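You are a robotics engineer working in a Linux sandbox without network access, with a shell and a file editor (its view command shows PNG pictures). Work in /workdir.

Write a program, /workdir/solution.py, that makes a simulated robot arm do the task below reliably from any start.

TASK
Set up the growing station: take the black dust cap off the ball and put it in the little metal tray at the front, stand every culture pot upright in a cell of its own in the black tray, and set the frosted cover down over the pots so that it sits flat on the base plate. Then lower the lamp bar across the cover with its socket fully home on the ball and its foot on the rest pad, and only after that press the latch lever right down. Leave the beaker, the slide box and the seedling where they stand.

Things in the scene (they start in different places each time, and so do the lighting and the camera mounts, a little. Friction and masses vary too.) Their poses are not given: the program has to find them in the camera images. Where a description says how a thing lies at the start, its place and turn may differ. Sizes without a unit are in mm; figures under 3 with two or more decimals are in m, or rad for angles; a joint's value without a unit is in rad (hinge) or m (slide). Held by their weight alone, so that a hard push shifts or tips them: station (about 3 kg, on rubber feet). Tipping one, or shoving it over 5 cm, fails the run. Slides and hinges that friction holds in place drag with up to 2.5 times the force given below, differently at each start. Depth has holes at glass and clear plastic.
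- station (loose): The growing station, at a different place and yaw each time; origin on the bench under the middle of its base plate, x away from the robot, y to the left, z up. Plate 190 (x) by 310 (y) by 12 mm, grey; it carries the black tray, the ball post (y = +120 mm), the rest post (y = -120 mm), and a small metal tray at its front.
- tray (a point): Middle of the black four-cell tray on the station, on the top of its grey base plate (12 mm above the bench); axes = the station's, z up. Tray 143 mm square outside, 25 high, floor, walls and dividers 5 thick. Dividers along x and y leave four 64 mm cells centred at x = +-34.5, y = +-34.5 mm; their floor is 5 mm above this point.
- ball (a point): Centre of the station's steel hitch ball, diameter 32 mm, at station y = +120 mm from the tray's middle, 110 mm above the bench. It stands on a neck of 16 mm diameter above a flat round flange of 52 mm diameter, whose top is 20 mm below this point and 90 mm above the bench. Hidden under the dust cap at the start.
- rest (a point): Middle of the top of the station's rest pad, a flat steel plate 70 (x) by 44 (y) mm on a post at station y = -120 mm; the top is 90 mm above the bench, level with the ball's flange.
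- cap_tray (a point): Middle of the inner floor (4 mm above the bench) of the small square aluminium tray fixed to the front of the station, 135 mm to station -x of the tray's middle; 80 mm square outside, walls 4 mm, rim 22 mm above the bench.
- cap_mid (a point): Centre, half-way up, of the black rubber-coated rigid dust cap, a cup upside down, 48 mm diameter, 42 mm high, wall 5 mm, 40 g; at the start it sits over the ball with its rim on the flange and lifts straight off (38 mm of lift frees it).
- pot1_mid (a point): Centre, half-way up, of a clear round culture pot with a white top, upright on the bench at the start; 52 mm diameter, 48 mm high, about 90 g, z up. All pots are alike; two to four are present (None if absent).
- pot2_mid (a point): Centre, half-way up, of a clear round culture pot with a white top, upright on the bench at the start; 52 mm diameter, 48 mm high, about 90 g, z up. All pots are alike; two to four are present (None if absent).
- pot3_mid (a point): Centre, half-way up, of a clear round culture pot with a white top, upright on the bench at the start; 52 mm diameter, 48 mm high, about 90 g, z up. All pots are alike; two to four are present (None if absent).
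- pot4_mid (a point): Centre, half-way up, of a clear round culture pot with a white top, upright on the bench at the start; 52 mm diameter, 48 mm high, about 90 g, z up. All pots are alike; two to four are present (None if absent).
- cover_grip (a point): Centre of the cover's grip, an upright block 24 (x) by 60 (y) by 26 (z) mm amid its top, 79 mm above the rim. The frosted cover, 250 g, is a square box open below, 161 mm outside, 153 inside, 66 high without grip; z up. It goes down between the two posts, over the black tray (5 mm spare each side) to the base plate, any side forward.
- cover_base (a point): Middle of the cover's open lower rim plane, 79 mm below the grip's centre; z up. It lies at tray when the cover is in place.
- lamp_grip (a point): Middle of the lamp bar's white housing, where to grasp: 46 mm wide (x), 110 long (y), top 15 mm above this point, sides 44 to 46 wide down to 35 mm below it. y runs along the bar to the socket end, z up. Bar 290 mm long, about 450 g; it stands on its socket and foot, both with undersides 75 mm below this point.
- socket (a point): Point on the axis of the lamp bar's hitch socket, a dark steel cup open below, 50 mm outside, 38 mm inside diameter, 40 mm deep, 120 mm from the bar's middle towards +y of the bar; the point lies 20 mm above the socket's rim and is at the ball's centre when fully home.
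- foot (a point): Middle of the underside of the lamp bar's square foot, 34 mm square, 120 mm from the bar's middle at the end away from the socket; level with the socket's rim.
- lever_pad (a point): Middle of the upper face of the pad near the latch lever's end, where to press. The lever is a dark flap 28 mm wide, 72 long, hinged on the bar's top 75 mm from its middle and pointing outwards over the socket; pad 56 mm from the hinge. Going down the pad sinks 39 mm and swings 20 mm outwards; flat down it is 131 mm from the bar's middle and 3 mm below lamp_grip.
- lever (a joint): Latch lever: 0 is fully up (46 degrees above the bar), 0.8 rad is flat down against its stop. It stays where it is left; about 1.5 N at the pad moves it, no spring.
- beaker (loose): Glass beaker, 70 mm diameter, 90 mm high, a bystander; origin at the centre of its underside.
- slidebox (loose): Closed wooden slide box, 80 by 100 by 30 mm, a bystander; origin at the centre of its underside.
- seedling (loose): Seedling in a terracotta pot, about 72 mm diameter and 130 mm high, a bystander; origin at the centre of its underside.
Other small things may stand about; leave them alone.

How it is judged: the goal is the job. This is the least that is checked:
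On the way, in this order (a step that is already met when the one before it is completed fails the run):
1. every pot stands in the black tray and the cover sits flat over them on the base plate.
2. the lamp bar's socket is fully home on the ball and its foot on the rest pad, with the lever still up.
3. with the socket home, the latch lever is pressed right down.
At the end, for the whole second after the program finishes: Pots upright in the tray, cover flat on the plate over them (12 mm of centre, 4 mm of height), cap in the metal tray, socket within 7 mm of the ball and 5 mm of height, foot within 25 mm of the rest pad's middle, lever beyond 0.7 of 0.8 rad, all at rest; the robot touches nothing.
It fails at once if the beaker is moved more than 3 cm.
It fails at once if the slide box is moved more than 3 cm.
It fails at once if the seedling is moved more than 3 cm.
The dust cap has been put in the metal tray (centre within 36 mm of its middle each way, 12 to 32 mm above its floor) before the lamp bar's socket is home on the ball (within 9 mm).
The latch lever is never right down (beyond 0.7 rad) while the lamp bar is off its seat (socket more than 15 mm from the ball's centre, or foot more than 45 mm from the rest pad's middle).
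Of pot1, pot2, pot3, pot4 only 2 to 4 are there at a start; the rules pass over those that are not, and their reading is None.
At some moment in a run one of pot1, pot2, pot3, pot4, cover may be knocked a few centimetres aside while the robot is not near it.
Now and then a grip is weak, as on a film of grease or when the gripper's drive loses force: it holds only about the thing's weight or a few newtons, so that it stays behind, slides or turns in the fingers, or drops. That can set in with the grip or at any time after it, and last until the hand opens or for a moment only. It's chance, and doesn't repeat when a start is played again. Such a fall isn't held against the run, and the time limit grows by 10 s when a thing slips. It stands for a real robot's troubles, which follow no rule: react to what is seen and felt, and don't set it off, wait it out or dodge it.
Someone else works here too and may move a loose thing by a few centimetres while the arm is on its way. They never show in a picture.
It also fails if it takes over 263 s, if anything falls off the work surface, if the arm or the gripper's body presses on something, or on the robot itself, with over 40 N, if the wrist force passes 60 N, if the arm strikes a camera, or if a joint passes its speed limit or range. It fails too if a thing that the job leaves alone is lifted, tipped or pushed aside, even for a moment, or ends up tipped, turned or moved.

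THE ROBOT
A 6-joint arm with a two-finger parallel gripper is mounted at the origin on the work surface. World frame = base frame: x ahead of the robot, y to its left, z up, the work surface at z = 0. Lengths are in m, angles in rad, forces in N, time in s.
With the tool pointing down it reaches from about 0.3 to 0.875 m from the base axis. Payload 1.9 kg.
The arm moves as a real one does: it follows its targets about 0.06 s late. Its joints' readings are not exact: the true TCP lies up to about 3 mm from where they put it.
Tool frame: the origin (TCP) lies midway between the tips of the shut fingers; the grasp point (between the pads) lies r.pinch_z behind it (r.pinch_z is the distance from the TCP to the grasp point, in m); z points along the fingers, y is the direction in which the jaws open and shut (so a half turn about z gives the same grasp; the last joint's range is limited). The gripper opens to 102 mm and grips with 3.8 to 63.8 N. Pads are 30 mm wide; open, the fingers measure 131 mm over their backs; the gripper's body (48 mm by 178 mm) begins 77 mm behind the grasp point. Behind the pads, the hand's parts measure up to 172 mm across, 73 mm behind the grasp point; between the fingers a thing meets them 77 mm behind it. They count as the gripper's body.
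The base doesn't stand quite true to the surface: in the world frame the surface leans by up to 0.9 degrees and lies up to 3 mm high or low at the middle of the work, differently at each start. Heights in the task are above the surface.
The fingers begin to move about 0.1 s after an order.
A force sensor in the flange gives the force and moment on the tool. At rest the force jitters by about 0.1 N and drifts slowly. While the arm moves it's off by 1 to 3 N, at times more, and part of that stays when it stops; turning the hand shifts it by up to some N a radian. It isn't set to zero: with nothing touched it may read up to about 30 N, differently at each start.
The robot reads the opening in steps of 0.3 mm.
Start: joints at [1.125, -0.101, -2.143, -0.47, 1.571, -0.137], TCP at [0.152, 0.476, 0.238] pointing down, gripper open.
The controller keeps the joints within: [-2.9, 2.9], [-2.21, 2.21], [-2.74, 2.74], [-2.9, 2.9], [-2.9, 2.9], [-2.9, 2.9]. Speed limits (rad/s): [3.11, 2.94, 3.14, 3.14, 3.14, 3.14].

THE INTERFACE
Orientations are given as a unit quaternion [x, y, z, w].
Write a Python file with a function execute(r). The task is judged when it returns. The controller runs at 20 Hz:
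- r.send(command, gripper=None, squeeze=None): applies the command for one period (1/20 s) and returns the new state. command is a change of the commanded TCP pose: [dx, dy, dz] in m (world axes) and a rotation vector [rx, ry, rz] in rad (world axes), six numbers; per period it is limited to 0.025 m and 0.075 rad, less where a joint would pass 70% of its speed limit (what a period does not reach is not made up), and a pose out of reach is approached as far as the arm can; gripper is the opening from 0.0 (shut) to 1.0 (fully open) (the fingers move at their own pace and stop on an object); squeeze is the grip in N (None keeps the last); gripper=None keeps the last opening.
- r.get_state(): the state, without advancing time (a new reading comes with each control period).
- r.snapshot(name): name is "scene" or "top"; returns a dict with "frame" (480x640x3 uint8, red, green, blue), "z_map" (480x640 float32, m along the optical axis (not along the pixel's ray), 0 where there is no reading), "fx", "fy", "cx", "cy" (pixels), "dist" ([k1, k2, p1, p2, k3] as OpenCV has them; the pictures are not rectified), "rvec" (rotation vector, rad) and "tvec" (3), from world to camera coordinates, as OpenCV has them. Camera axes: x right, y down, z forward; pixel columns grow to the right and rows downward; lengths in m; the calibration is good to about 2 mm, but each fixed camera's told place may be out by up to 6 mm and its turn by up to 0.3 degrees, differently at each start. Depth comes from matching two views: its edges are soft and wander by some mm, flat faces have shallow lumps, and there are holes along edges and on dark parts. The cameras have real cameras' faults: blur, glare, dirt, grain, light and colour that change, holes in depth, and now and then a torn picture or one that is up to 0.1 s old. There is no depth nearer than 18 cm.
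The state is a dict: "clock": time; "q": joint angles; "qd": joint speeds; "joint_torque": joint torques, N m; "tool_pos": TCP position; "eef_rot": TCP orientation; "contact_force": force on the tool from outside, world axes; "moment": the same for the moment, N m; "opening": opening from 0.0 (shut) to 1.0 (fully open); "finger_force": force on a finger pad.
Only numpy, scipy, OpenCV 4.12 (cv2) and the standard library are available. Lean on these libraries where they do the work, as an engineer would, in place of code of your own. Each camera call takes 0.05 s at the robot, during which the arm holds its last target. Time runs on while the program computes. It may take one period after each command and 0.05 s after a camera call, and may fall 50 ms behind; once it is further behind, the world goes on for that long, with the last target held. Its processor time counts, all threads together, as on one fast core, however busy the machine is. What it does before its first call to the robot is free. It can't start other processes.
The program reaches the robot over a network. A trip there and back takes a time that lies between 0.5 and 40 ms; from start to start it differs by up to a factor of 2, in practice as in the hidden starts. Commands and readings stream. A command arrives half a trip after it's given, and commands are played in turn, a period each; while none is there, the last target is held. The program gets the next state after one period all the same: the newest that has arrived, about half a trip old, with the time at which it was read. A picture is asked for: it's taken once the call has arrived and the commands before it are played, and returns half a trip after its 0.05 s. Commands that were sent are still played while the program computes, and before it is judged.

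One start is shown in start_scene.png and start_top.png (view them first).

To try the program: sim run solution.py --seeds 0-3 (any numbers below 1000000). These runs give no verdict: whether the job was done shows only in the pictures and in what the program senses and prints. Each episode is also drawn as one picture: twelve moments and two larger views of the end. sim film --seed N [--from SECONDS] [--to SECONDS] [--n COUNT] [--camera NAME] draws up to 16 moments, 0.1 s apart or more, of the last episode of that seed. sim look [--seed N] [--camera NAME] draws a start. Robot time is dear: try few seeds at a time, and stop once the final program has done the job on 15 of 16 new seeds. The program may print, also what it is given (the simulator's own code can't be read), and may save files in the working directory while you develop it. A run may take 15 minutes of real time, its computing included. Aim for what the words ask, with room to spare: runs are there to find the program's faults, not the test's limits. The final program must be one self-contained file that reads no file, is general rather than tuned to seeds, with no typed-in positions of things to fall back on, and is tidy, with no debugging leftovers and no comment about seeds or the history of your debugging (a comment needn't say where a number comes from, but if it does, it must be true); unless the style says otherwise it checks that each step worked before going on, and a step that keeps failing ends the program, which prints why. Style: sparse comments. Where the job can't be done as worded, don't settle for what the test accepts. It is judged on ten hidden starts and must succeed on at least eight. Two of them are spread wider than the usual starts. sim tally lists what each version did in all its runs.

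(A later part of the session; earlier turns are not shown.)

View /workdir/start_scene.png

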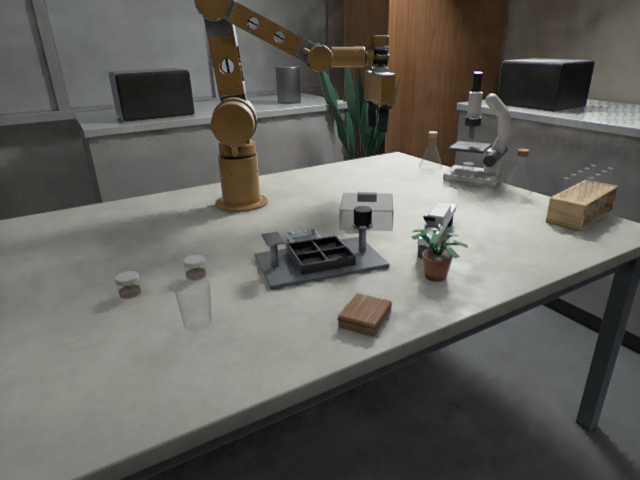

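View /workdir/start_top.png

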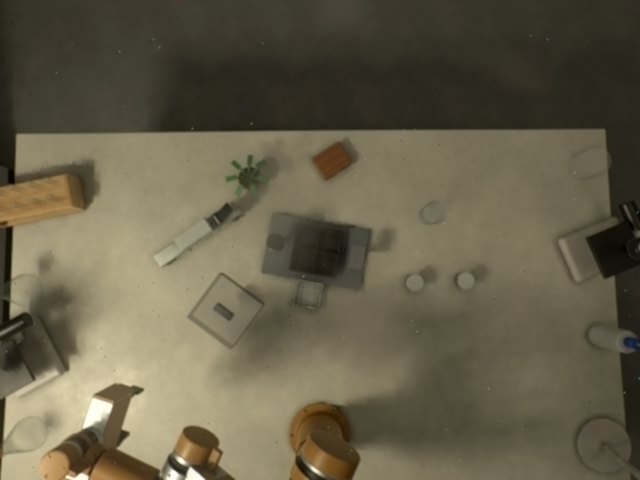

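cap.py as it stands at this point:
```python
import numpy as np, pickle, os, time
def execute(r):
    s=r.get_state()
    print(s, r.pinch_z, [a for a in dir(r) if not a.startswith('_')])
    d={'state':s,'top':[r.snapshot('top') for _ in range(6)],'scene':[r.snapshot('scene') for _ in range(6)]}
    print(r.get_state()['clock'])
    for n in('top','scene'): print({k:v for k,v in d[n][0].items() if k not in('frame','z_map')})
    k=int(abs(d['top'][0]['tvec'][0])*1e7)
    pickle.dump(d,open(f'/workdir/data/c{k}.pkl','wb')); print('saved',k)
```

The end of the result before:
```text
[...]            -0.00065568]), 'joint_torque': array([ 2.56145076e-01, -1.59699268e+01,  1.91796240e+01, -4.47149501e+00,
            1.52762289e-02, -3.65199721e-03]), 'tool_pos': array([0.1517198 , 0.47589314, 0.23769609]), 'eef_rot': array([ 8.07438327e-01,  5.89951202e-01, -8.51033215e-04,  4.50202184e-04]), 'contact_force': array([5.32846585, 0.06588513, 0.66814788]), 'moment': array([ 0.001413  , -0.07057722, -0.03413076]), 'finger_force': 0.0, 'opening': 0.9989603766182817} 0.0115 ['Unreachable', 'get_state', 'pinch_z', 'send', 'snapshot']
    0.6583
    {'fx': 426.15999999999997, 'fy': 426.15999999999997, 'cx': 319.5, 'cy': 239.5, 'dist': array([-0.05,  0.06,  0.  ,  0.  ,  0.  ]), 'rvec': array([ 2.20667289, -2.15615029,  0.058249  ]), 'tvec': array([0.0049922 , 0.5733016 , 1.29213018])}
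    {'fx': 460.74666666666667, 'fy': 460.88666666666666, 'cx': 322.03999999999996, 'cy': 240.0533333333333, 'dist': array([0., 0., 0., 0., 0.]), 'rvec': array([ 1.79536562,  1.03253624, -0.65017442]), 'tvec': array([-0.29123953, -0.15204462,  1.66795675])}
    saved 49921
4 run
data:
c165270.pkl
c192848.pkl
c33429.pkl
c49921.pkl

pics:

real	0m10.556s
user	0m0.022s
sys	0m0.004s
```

```bash
cd /workdir; mv data/c33429.pkl data/s0.pkl; mv data/c192848.pkl data/s1.pkl; mv data/c165270.pkl data/s2.pkl; mv data/c49921.pkl data/s3.pkl
sed -i '/print(s,/d;/for n in/d' cap.py
sim run cap.py --seeds 4-15 | awk '/^seed/{s=$2; sub(":","",s)} /saved/{print "mv data/c"$2".pkl data/s"s".pkl"}' | sh; ls data
cat > v.py <<'E'
import pickle,cv2,numpy as np
for cam in('top','scene'):
  for b in range(2):
    ims=[]
    for s in range(b*8,b*8+8):
        d=pickle.load(open(f'data/s{s}.pkl','rb'))
        im=d[cam][0]['frame'][:,:,::-1].copy(); cv2.putText(im,str(s),(10,30),0,1,(0,255,255),2); ims.append(im)
    ims.append(ims[0]*0)
    cv2.imwrite(f'pics/{cam}{b}.png',np.vstack([np.hstack(ims[i*3:i*3+3]) for i in range(3)]))
E
python3 v.py
```

View /workdir/pics/top0.png

View /workdir/pics/top1.png

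View /workdir/pics/scene0.png

```text
s0.pkl
s1.pkl
s10.pkl
s11.pkl
s12.pkl
s13.pkl
s14.pkl
s15.pkl
s2.pkl
s3.pkl
s4.pkl
s5.pkl
s6.pkl
s7.pkl
s8.pkl
s9.pkl
```

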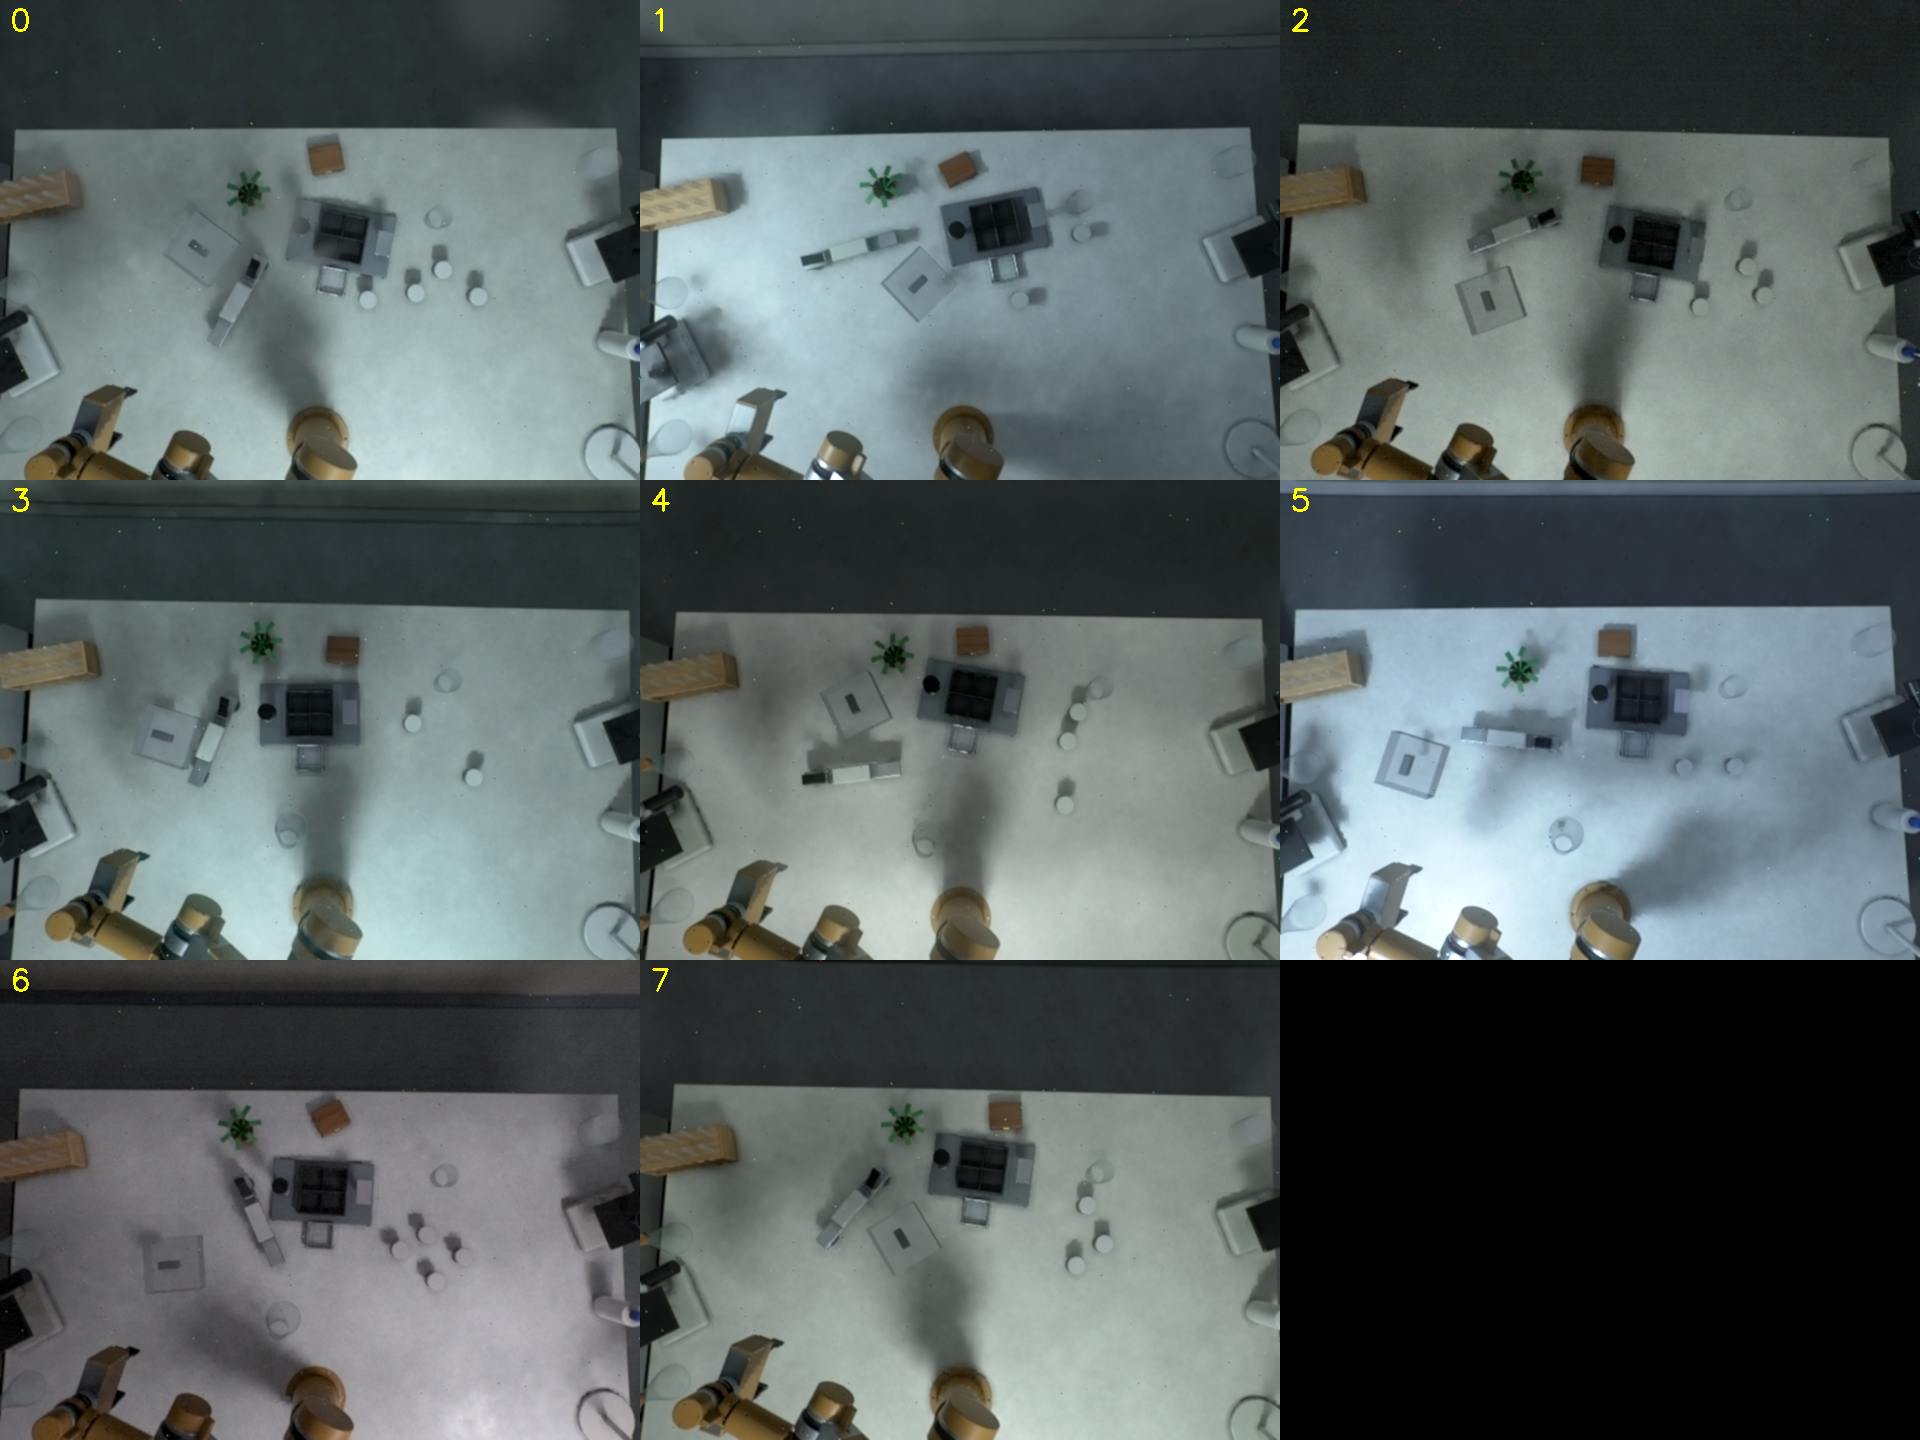

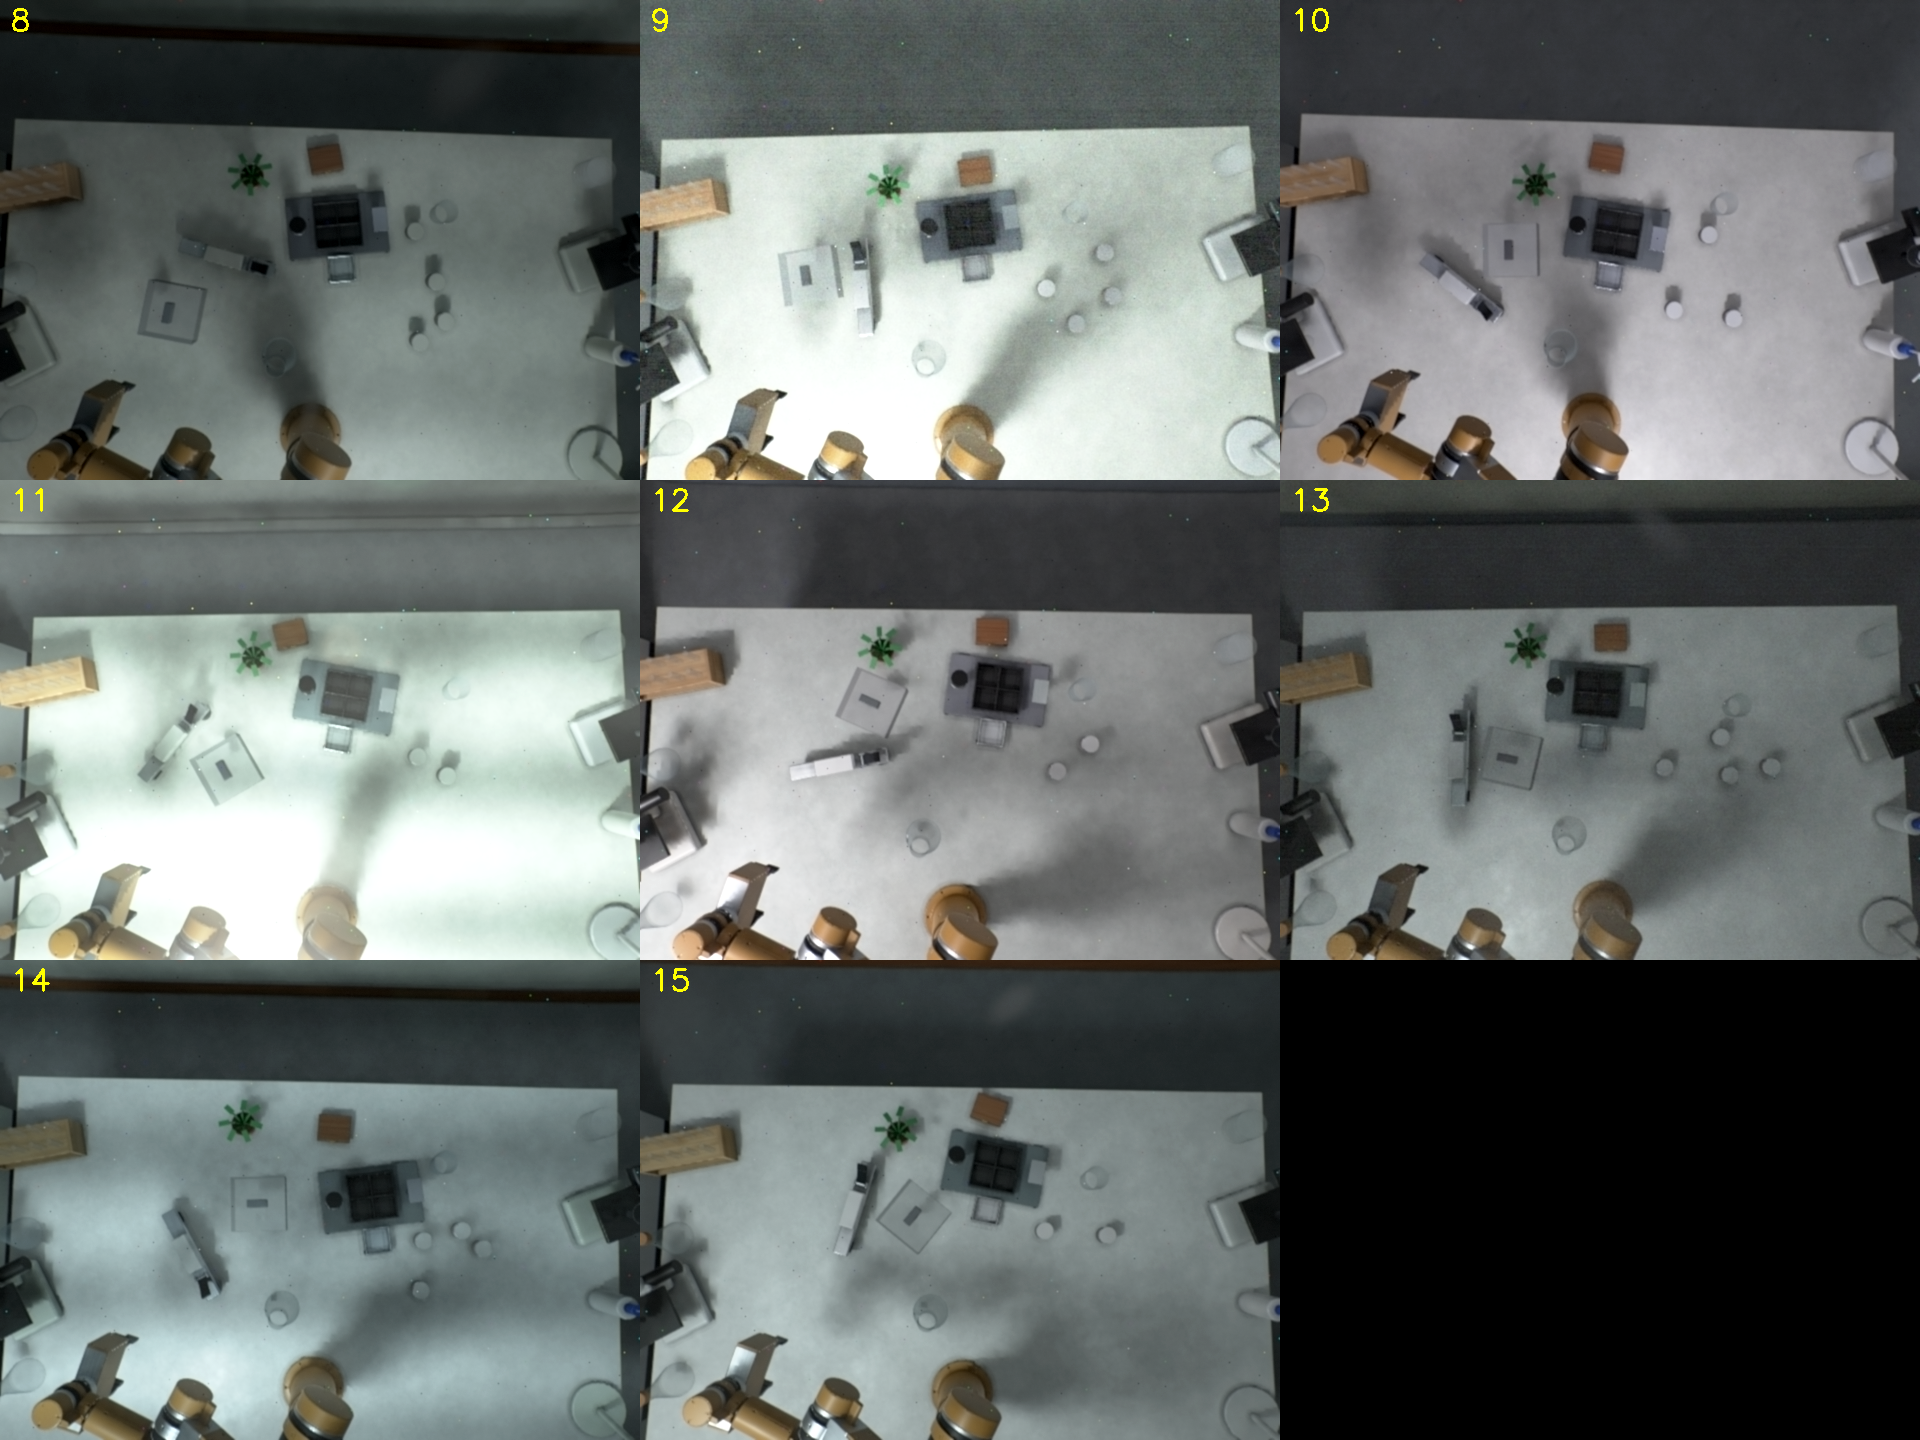

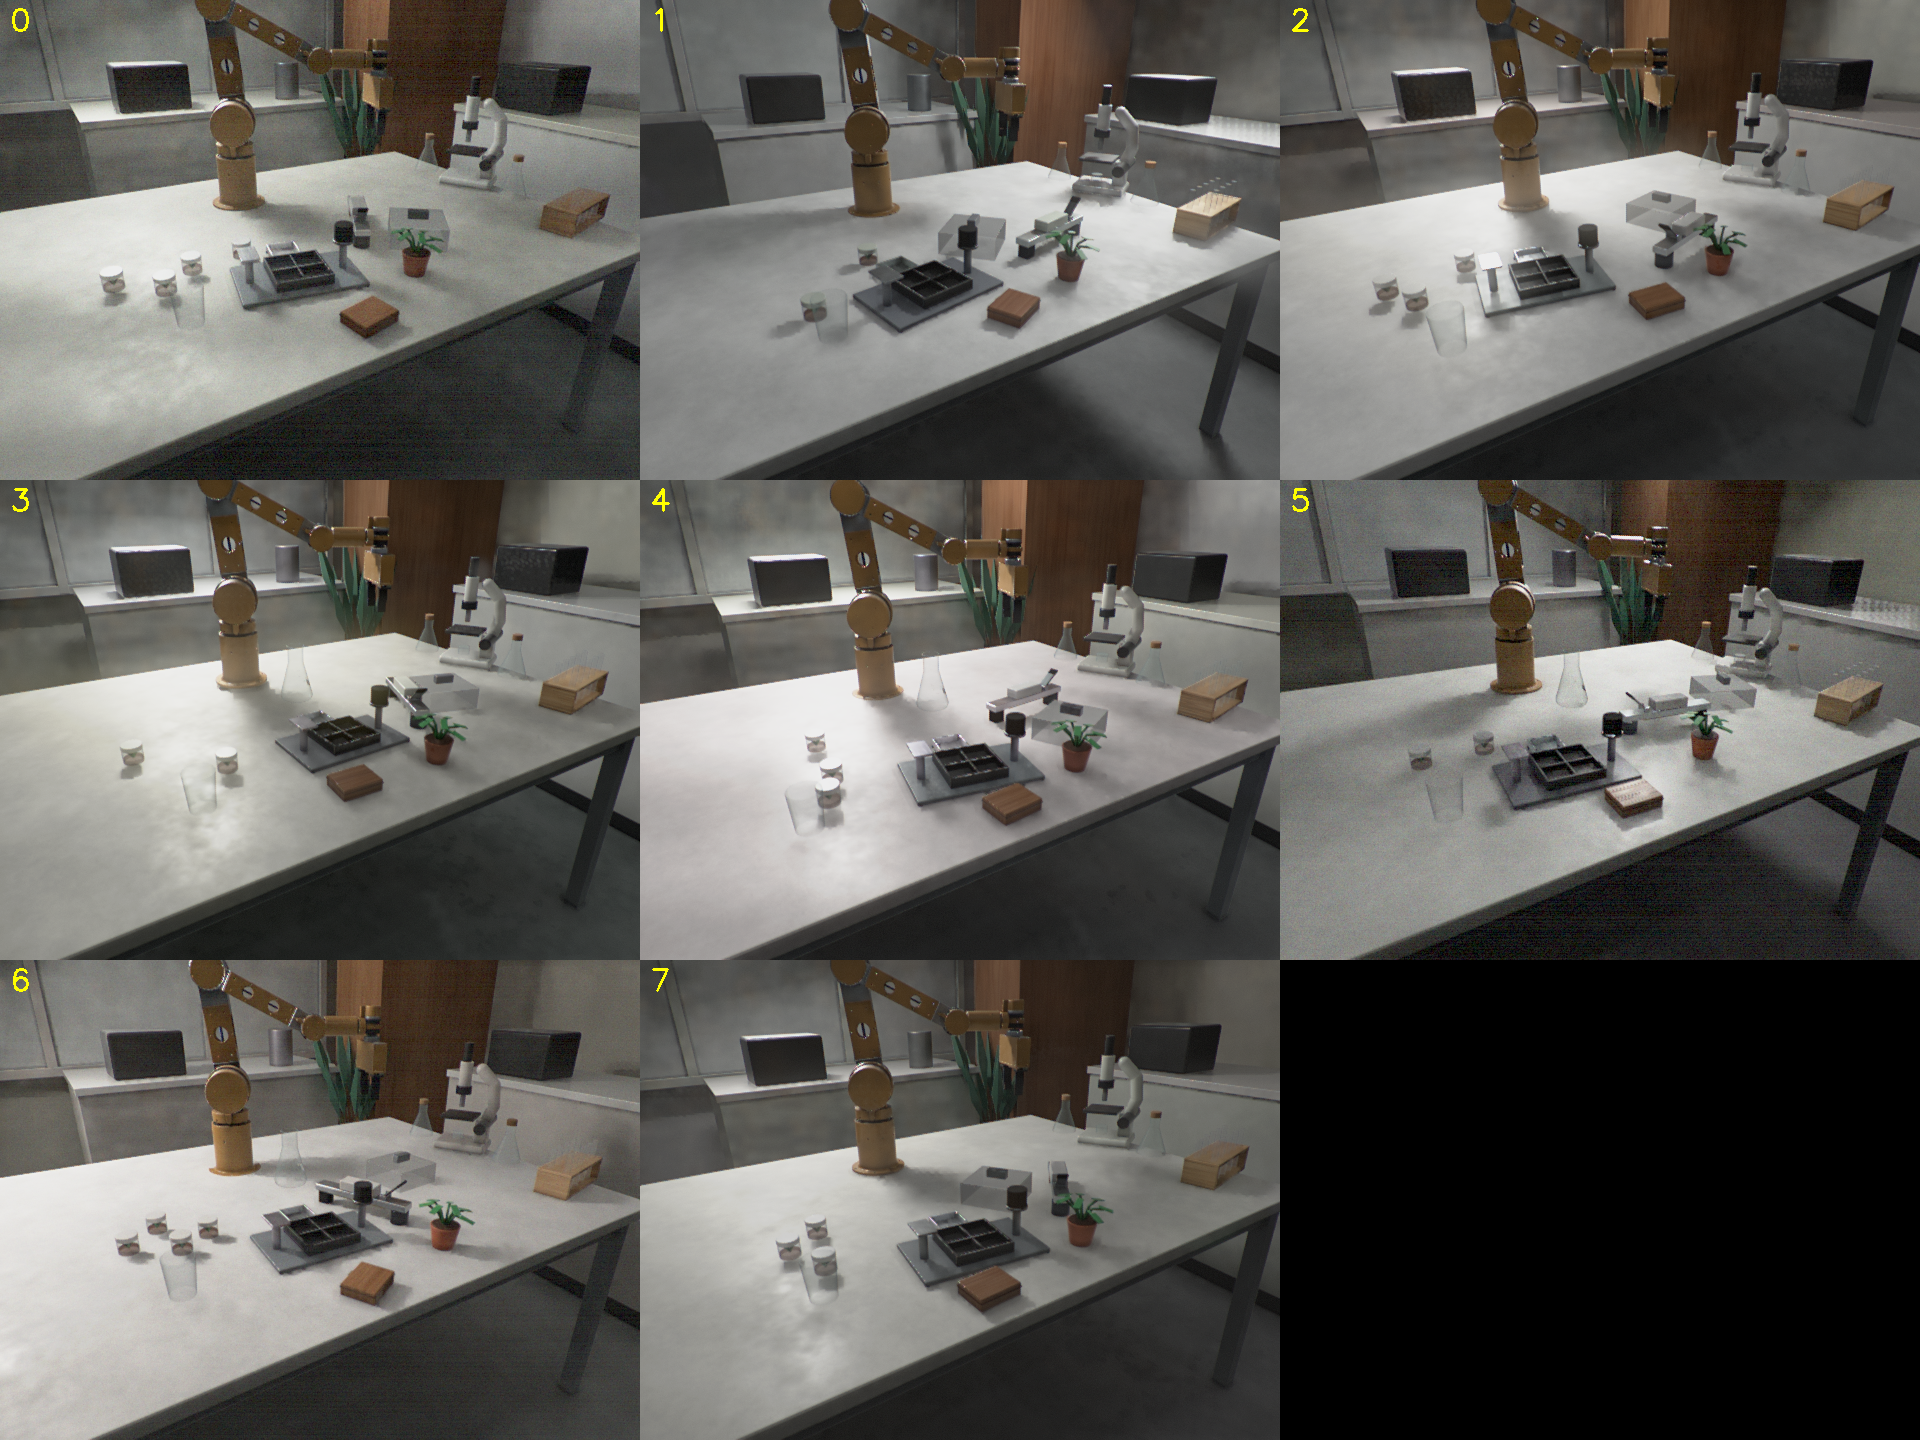

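```bash
cd /workdir; cat > u.py <<'E'
import pickle,cv2,numpy as np
def load(s): return pickle.load(open(f'data/s{s}.pkl','rb'))
def K(c): return np.array([[c['fx'],0,c['cx']],[0,c['fy'],c['cy']],[0,0,1]])
def cloud(c,z):
    u,v=np.meshgrid(np.arange(640.),np.arange(480.))
    n=cv2.undistortPoints(np.stack([u,v],-1).reshape(-1,1,2),K(c),c['dist']).reshape(480,640,2)
    P=np.dstack([n*z[...,None],z]); R=cv2.Rodrigues(c['rvec'])[0]
    return (P-c['tvec'])@R
def col(h,lo=-.01,hi=.14):
    im=cv2.applyColorMap(np.clip((np.nan_to_num(h)-lo)/(hi-lo)*255,0,255).astype(np.uint8),cv2.COLORMAP_TURBO); im[np.isnan(h)]=255; return im
E
cat > v.py <<'E'
from u import *
import warnings; warnings.simplefilter('ignore')
for cam,box in(('top',(130,380,130,510)),('scene',(130,380,100,480))):
  rows=[]
  for s in (0,4,9):
    d=load(s)[cam]
    Z=np.array([np.where(c['z_map']>0,c['z_map'],np.nan) for c in d])
    h=cloud(d[0],np.nanmedian(Z,0))[...,2]; h1=cloud(d[0],Z[0])[...,2]
    im=np.mean([c['frame'][:,:,::-1] for c in d],0).astype(np.uint8)
    a,b,c,e=box
    print(cam,s,np.nanmedian(np.nanstd(Z,0)[a:b,c:e]),np.nanmedian(h[a:b,c:e]), -cv2.Rodrigues(d[0]['rvec'])[0].T@d[0]['tvec'])
    rows.append(np.hstack([cv2.resize(x[a:b,c:e],None,fx=2.5,fy=2.5,interpolation=cv2.INTER_CUBIC if i==0 else cv2.INTER_NEAREST) for i,x in enumerate((im,col(h)))]))
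  cv2.imwrite(f'pics/d_{cam}.png',np.vstack(rows))
E
python3 v.py
```

View /workdir/pics/d_top.png

View /workdir/pics/d_scene.png

```text
top 0 0.002728465 0.0035855839872301 [ 0.49968764 -0.01541149  1.30619875]
top 4 0.0028575629 -0.0030147243695859156 [ 0.49462467 -0.00351562  1.33190125]
top 9 0.0028290723 0.0014206948259226425 [0.50561693 0.01249331 1.32942799]
scene 0 0.0037070287 0.0123050232390703 [ 1.49461037 -0.54063628  0.57320808]
scene 4 0.0037386848 0.012504293016767977 [ 1.51550347 -0.51854656  0.5581488 ]
scene 9 0.0038453443 0.0007485994877558457 [ 1.50748378 -0.5258872   0.54079867]
```

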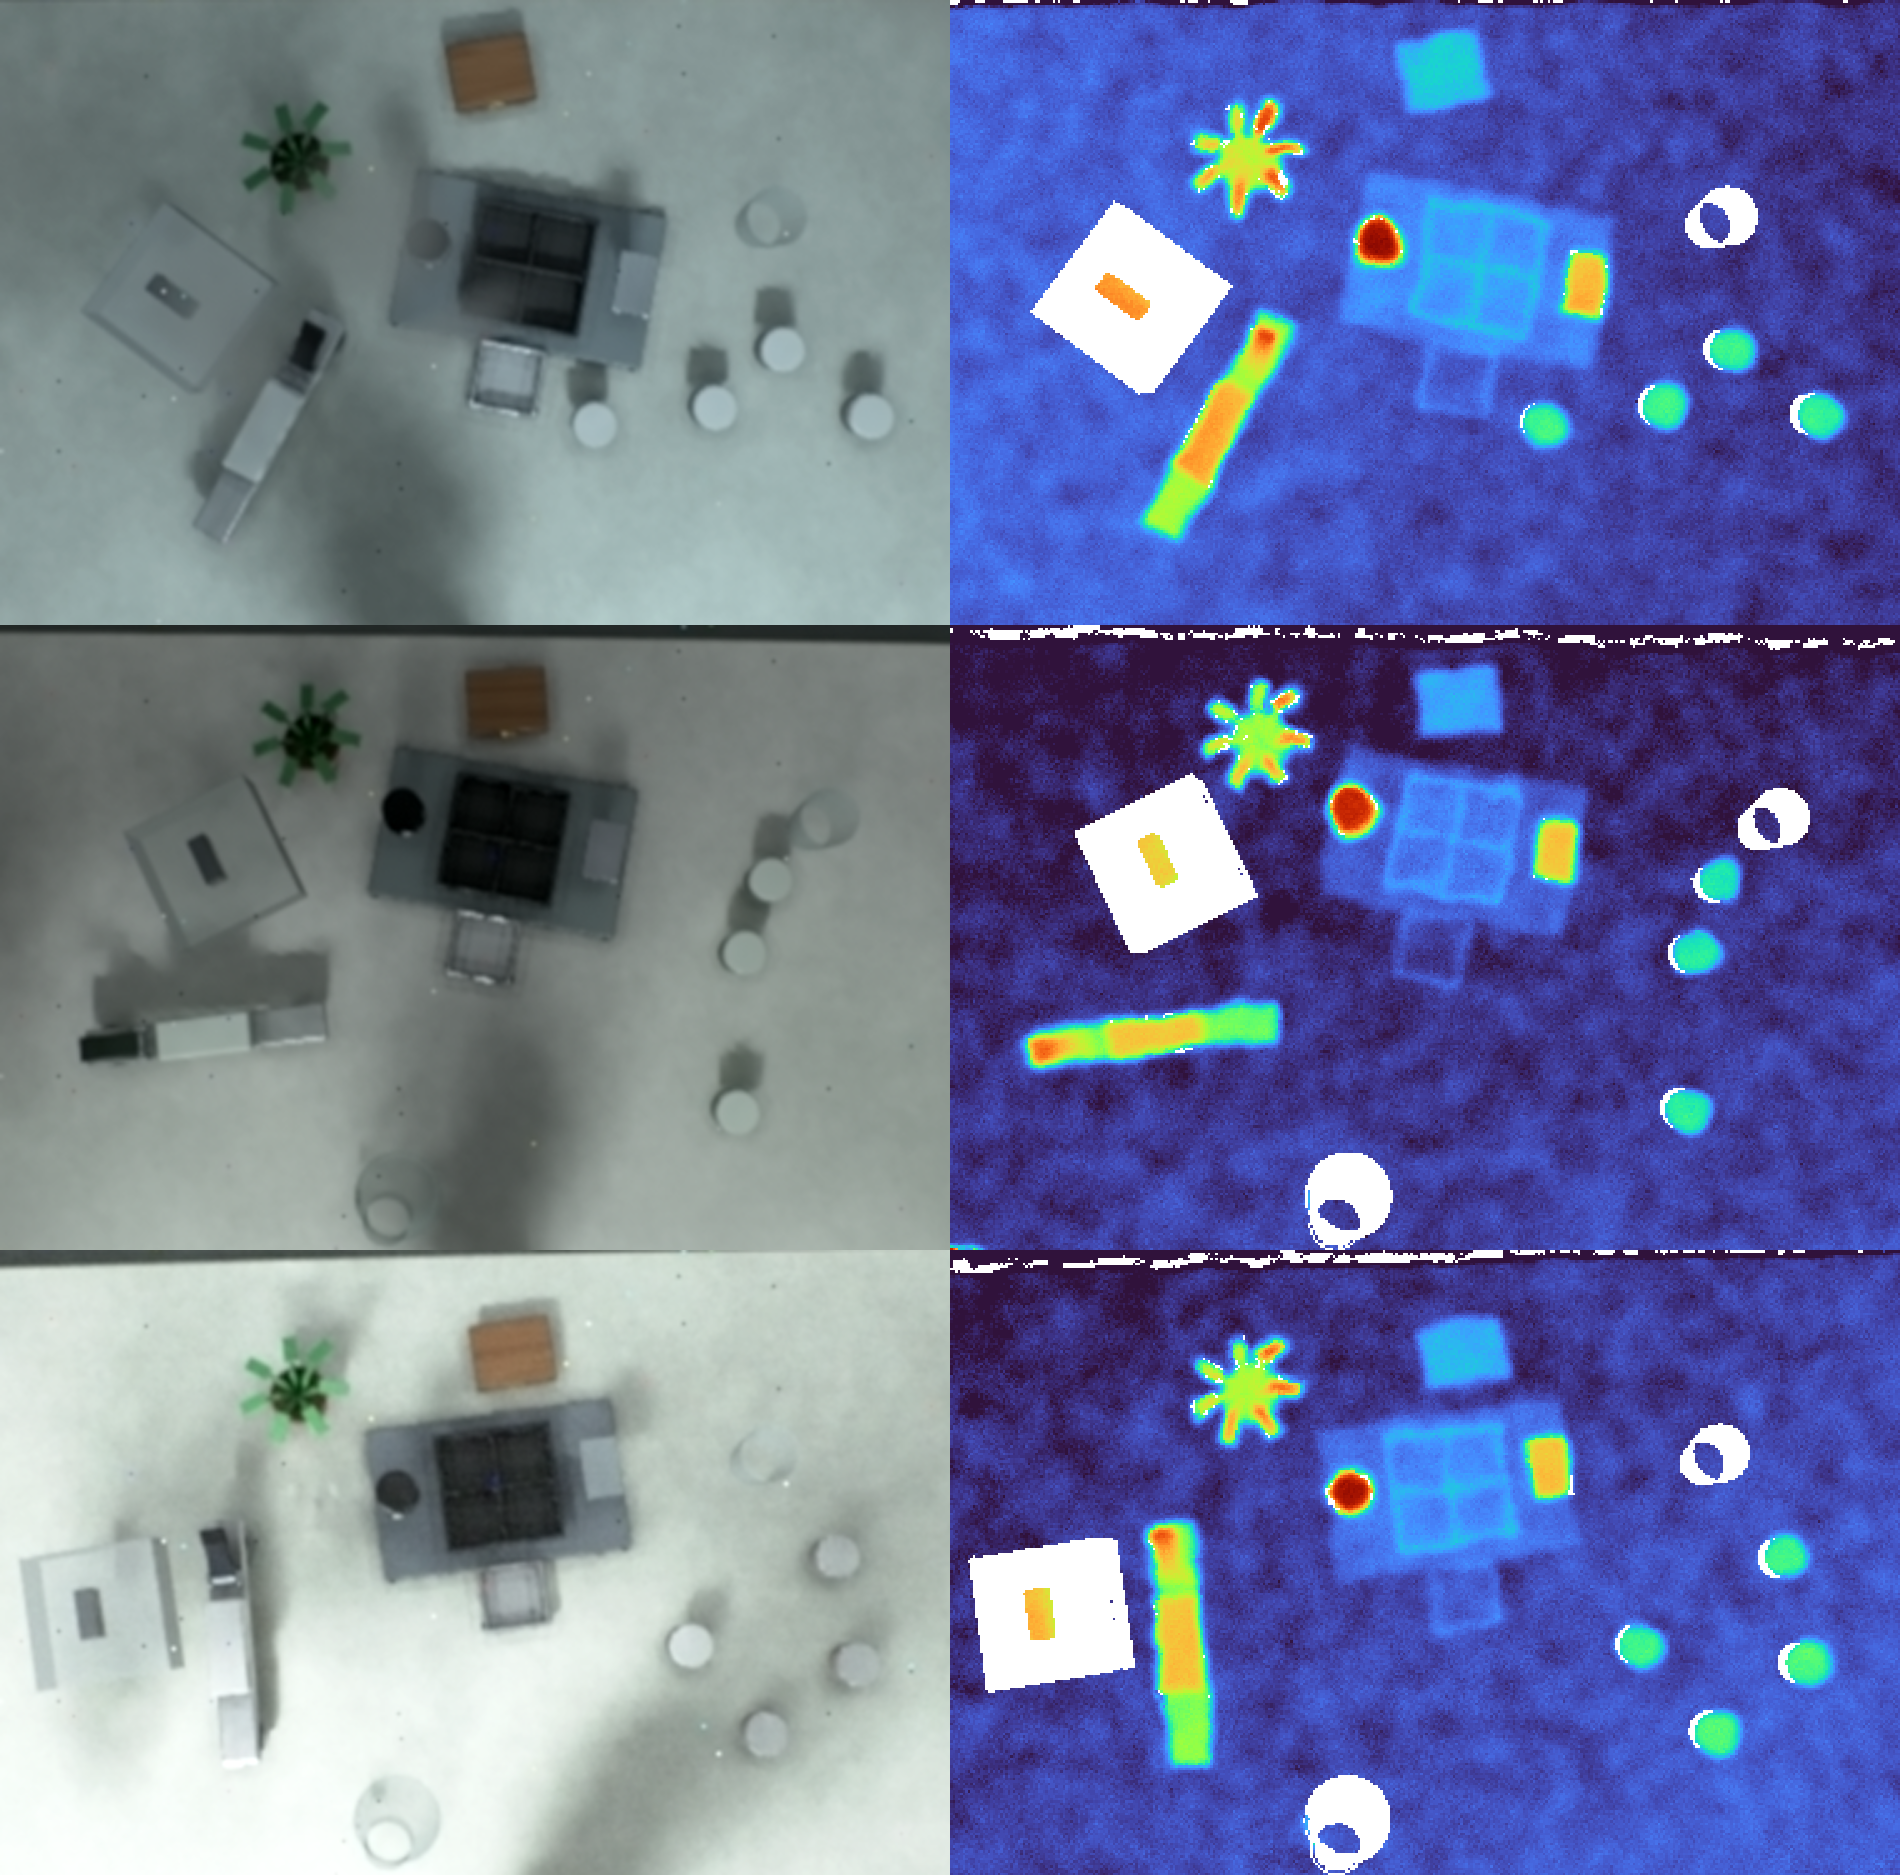

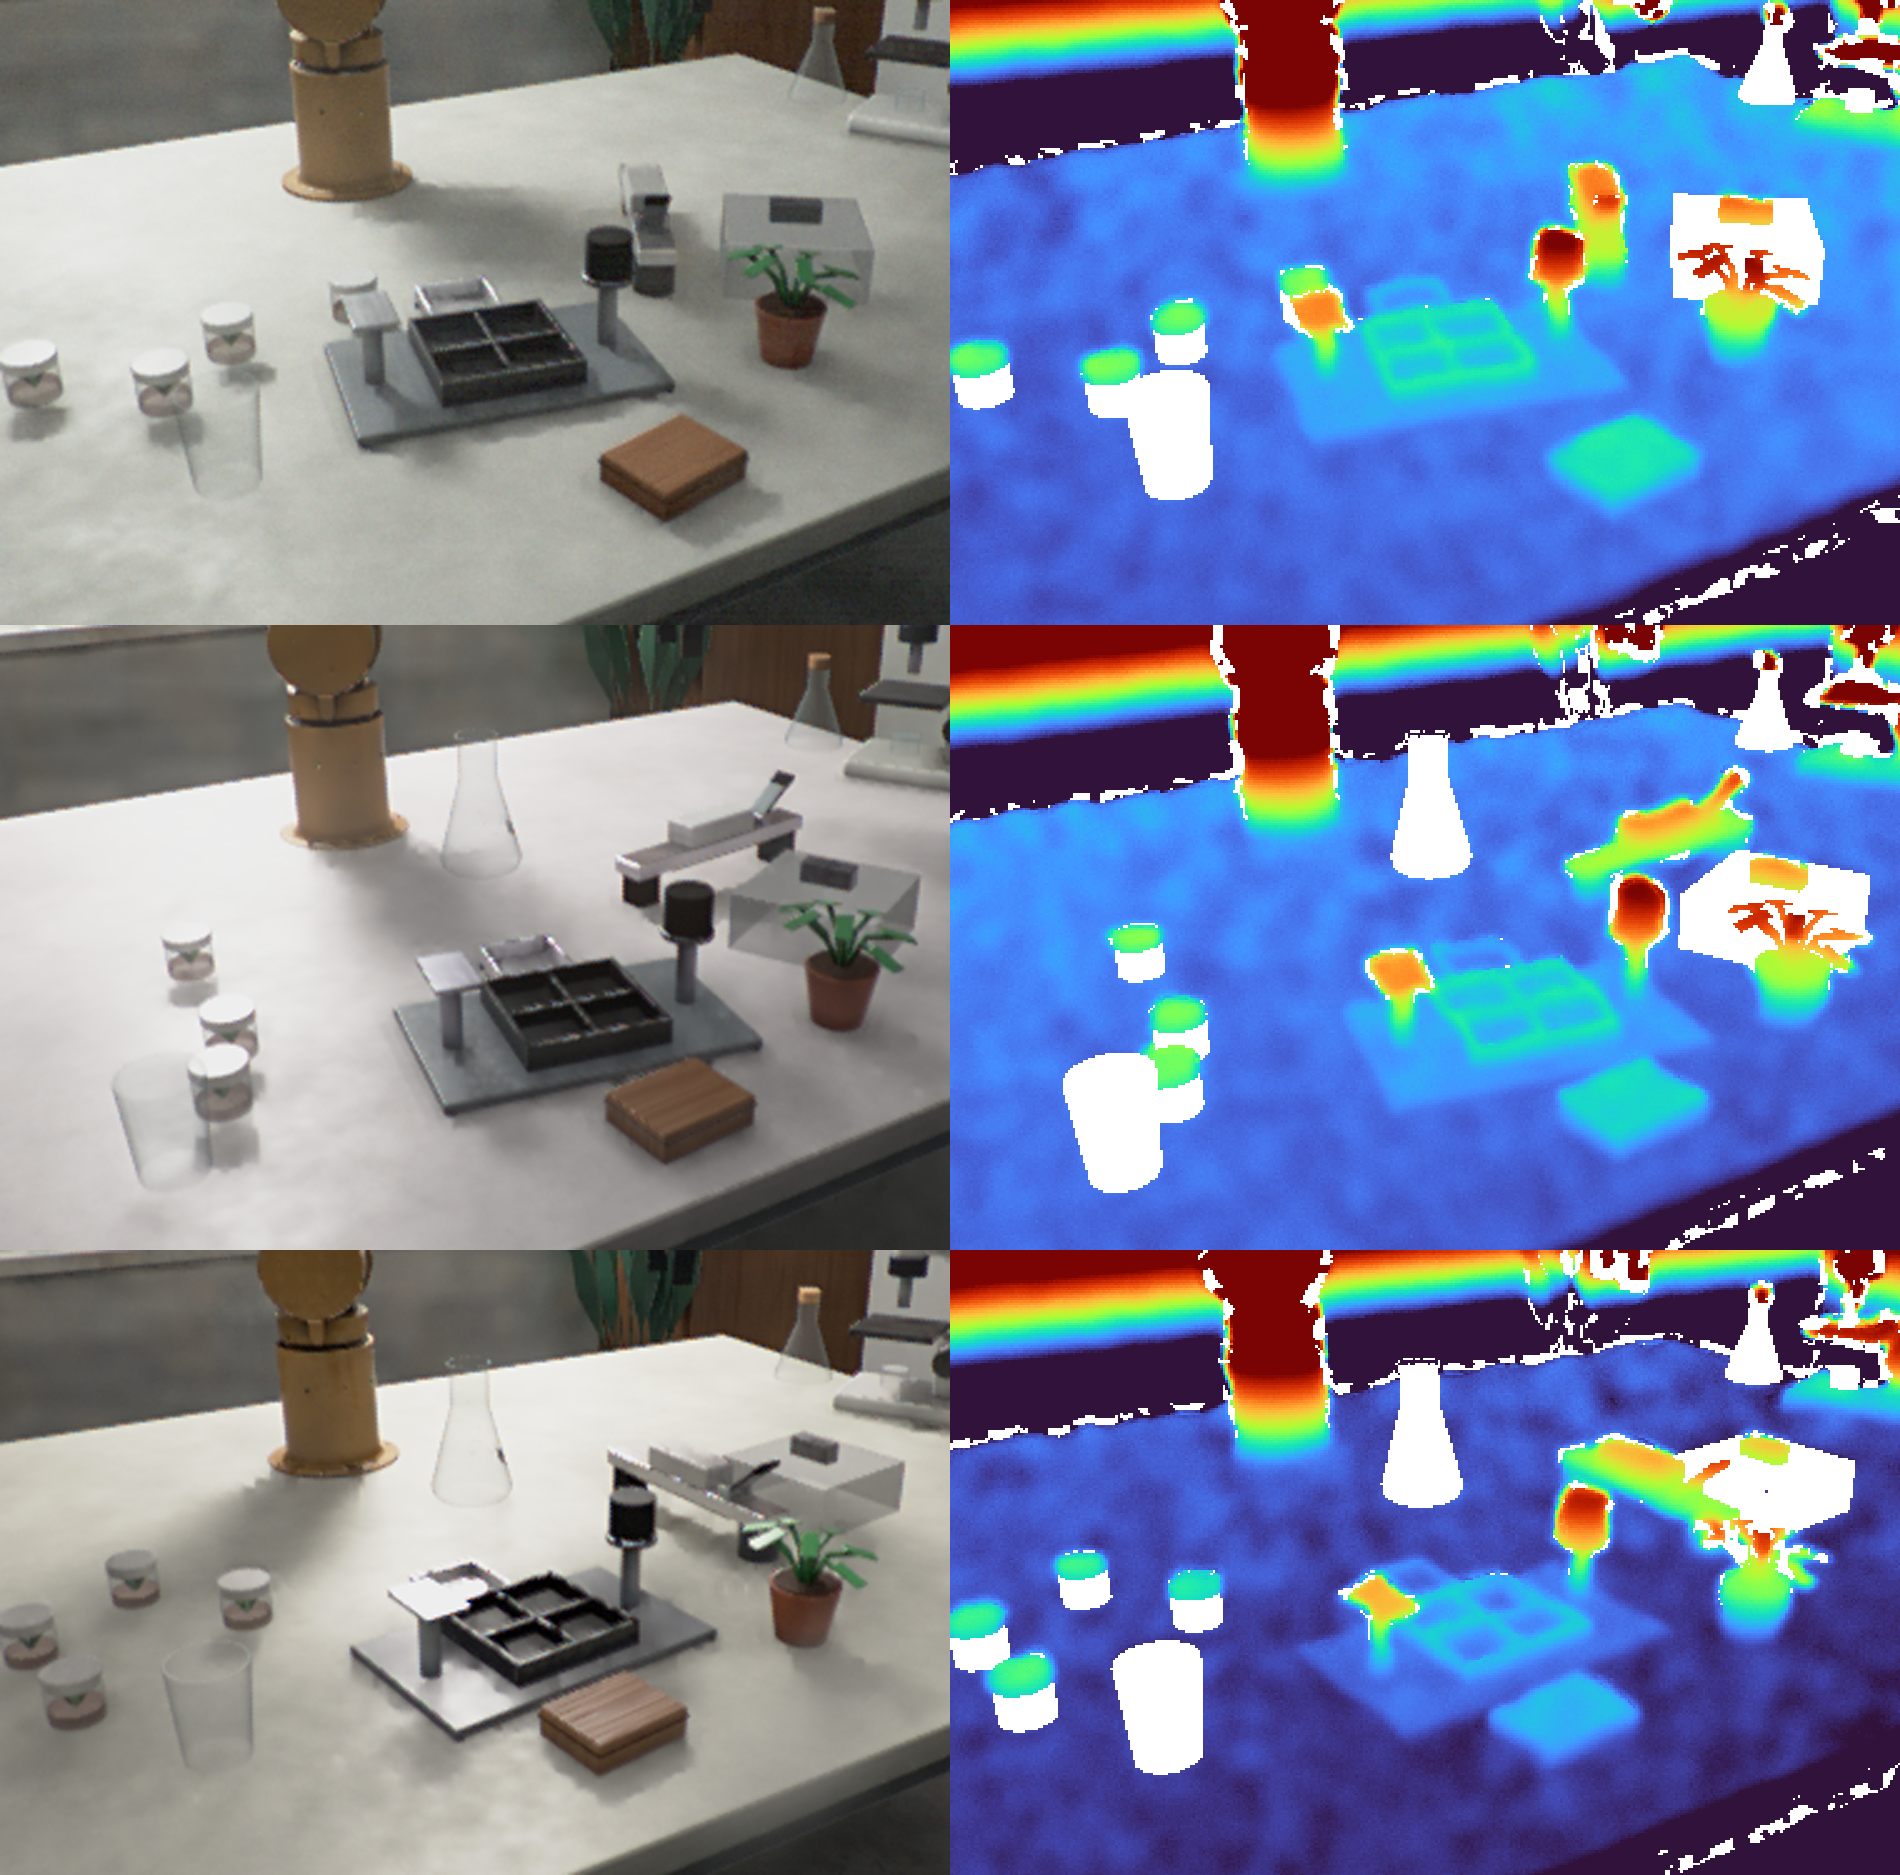

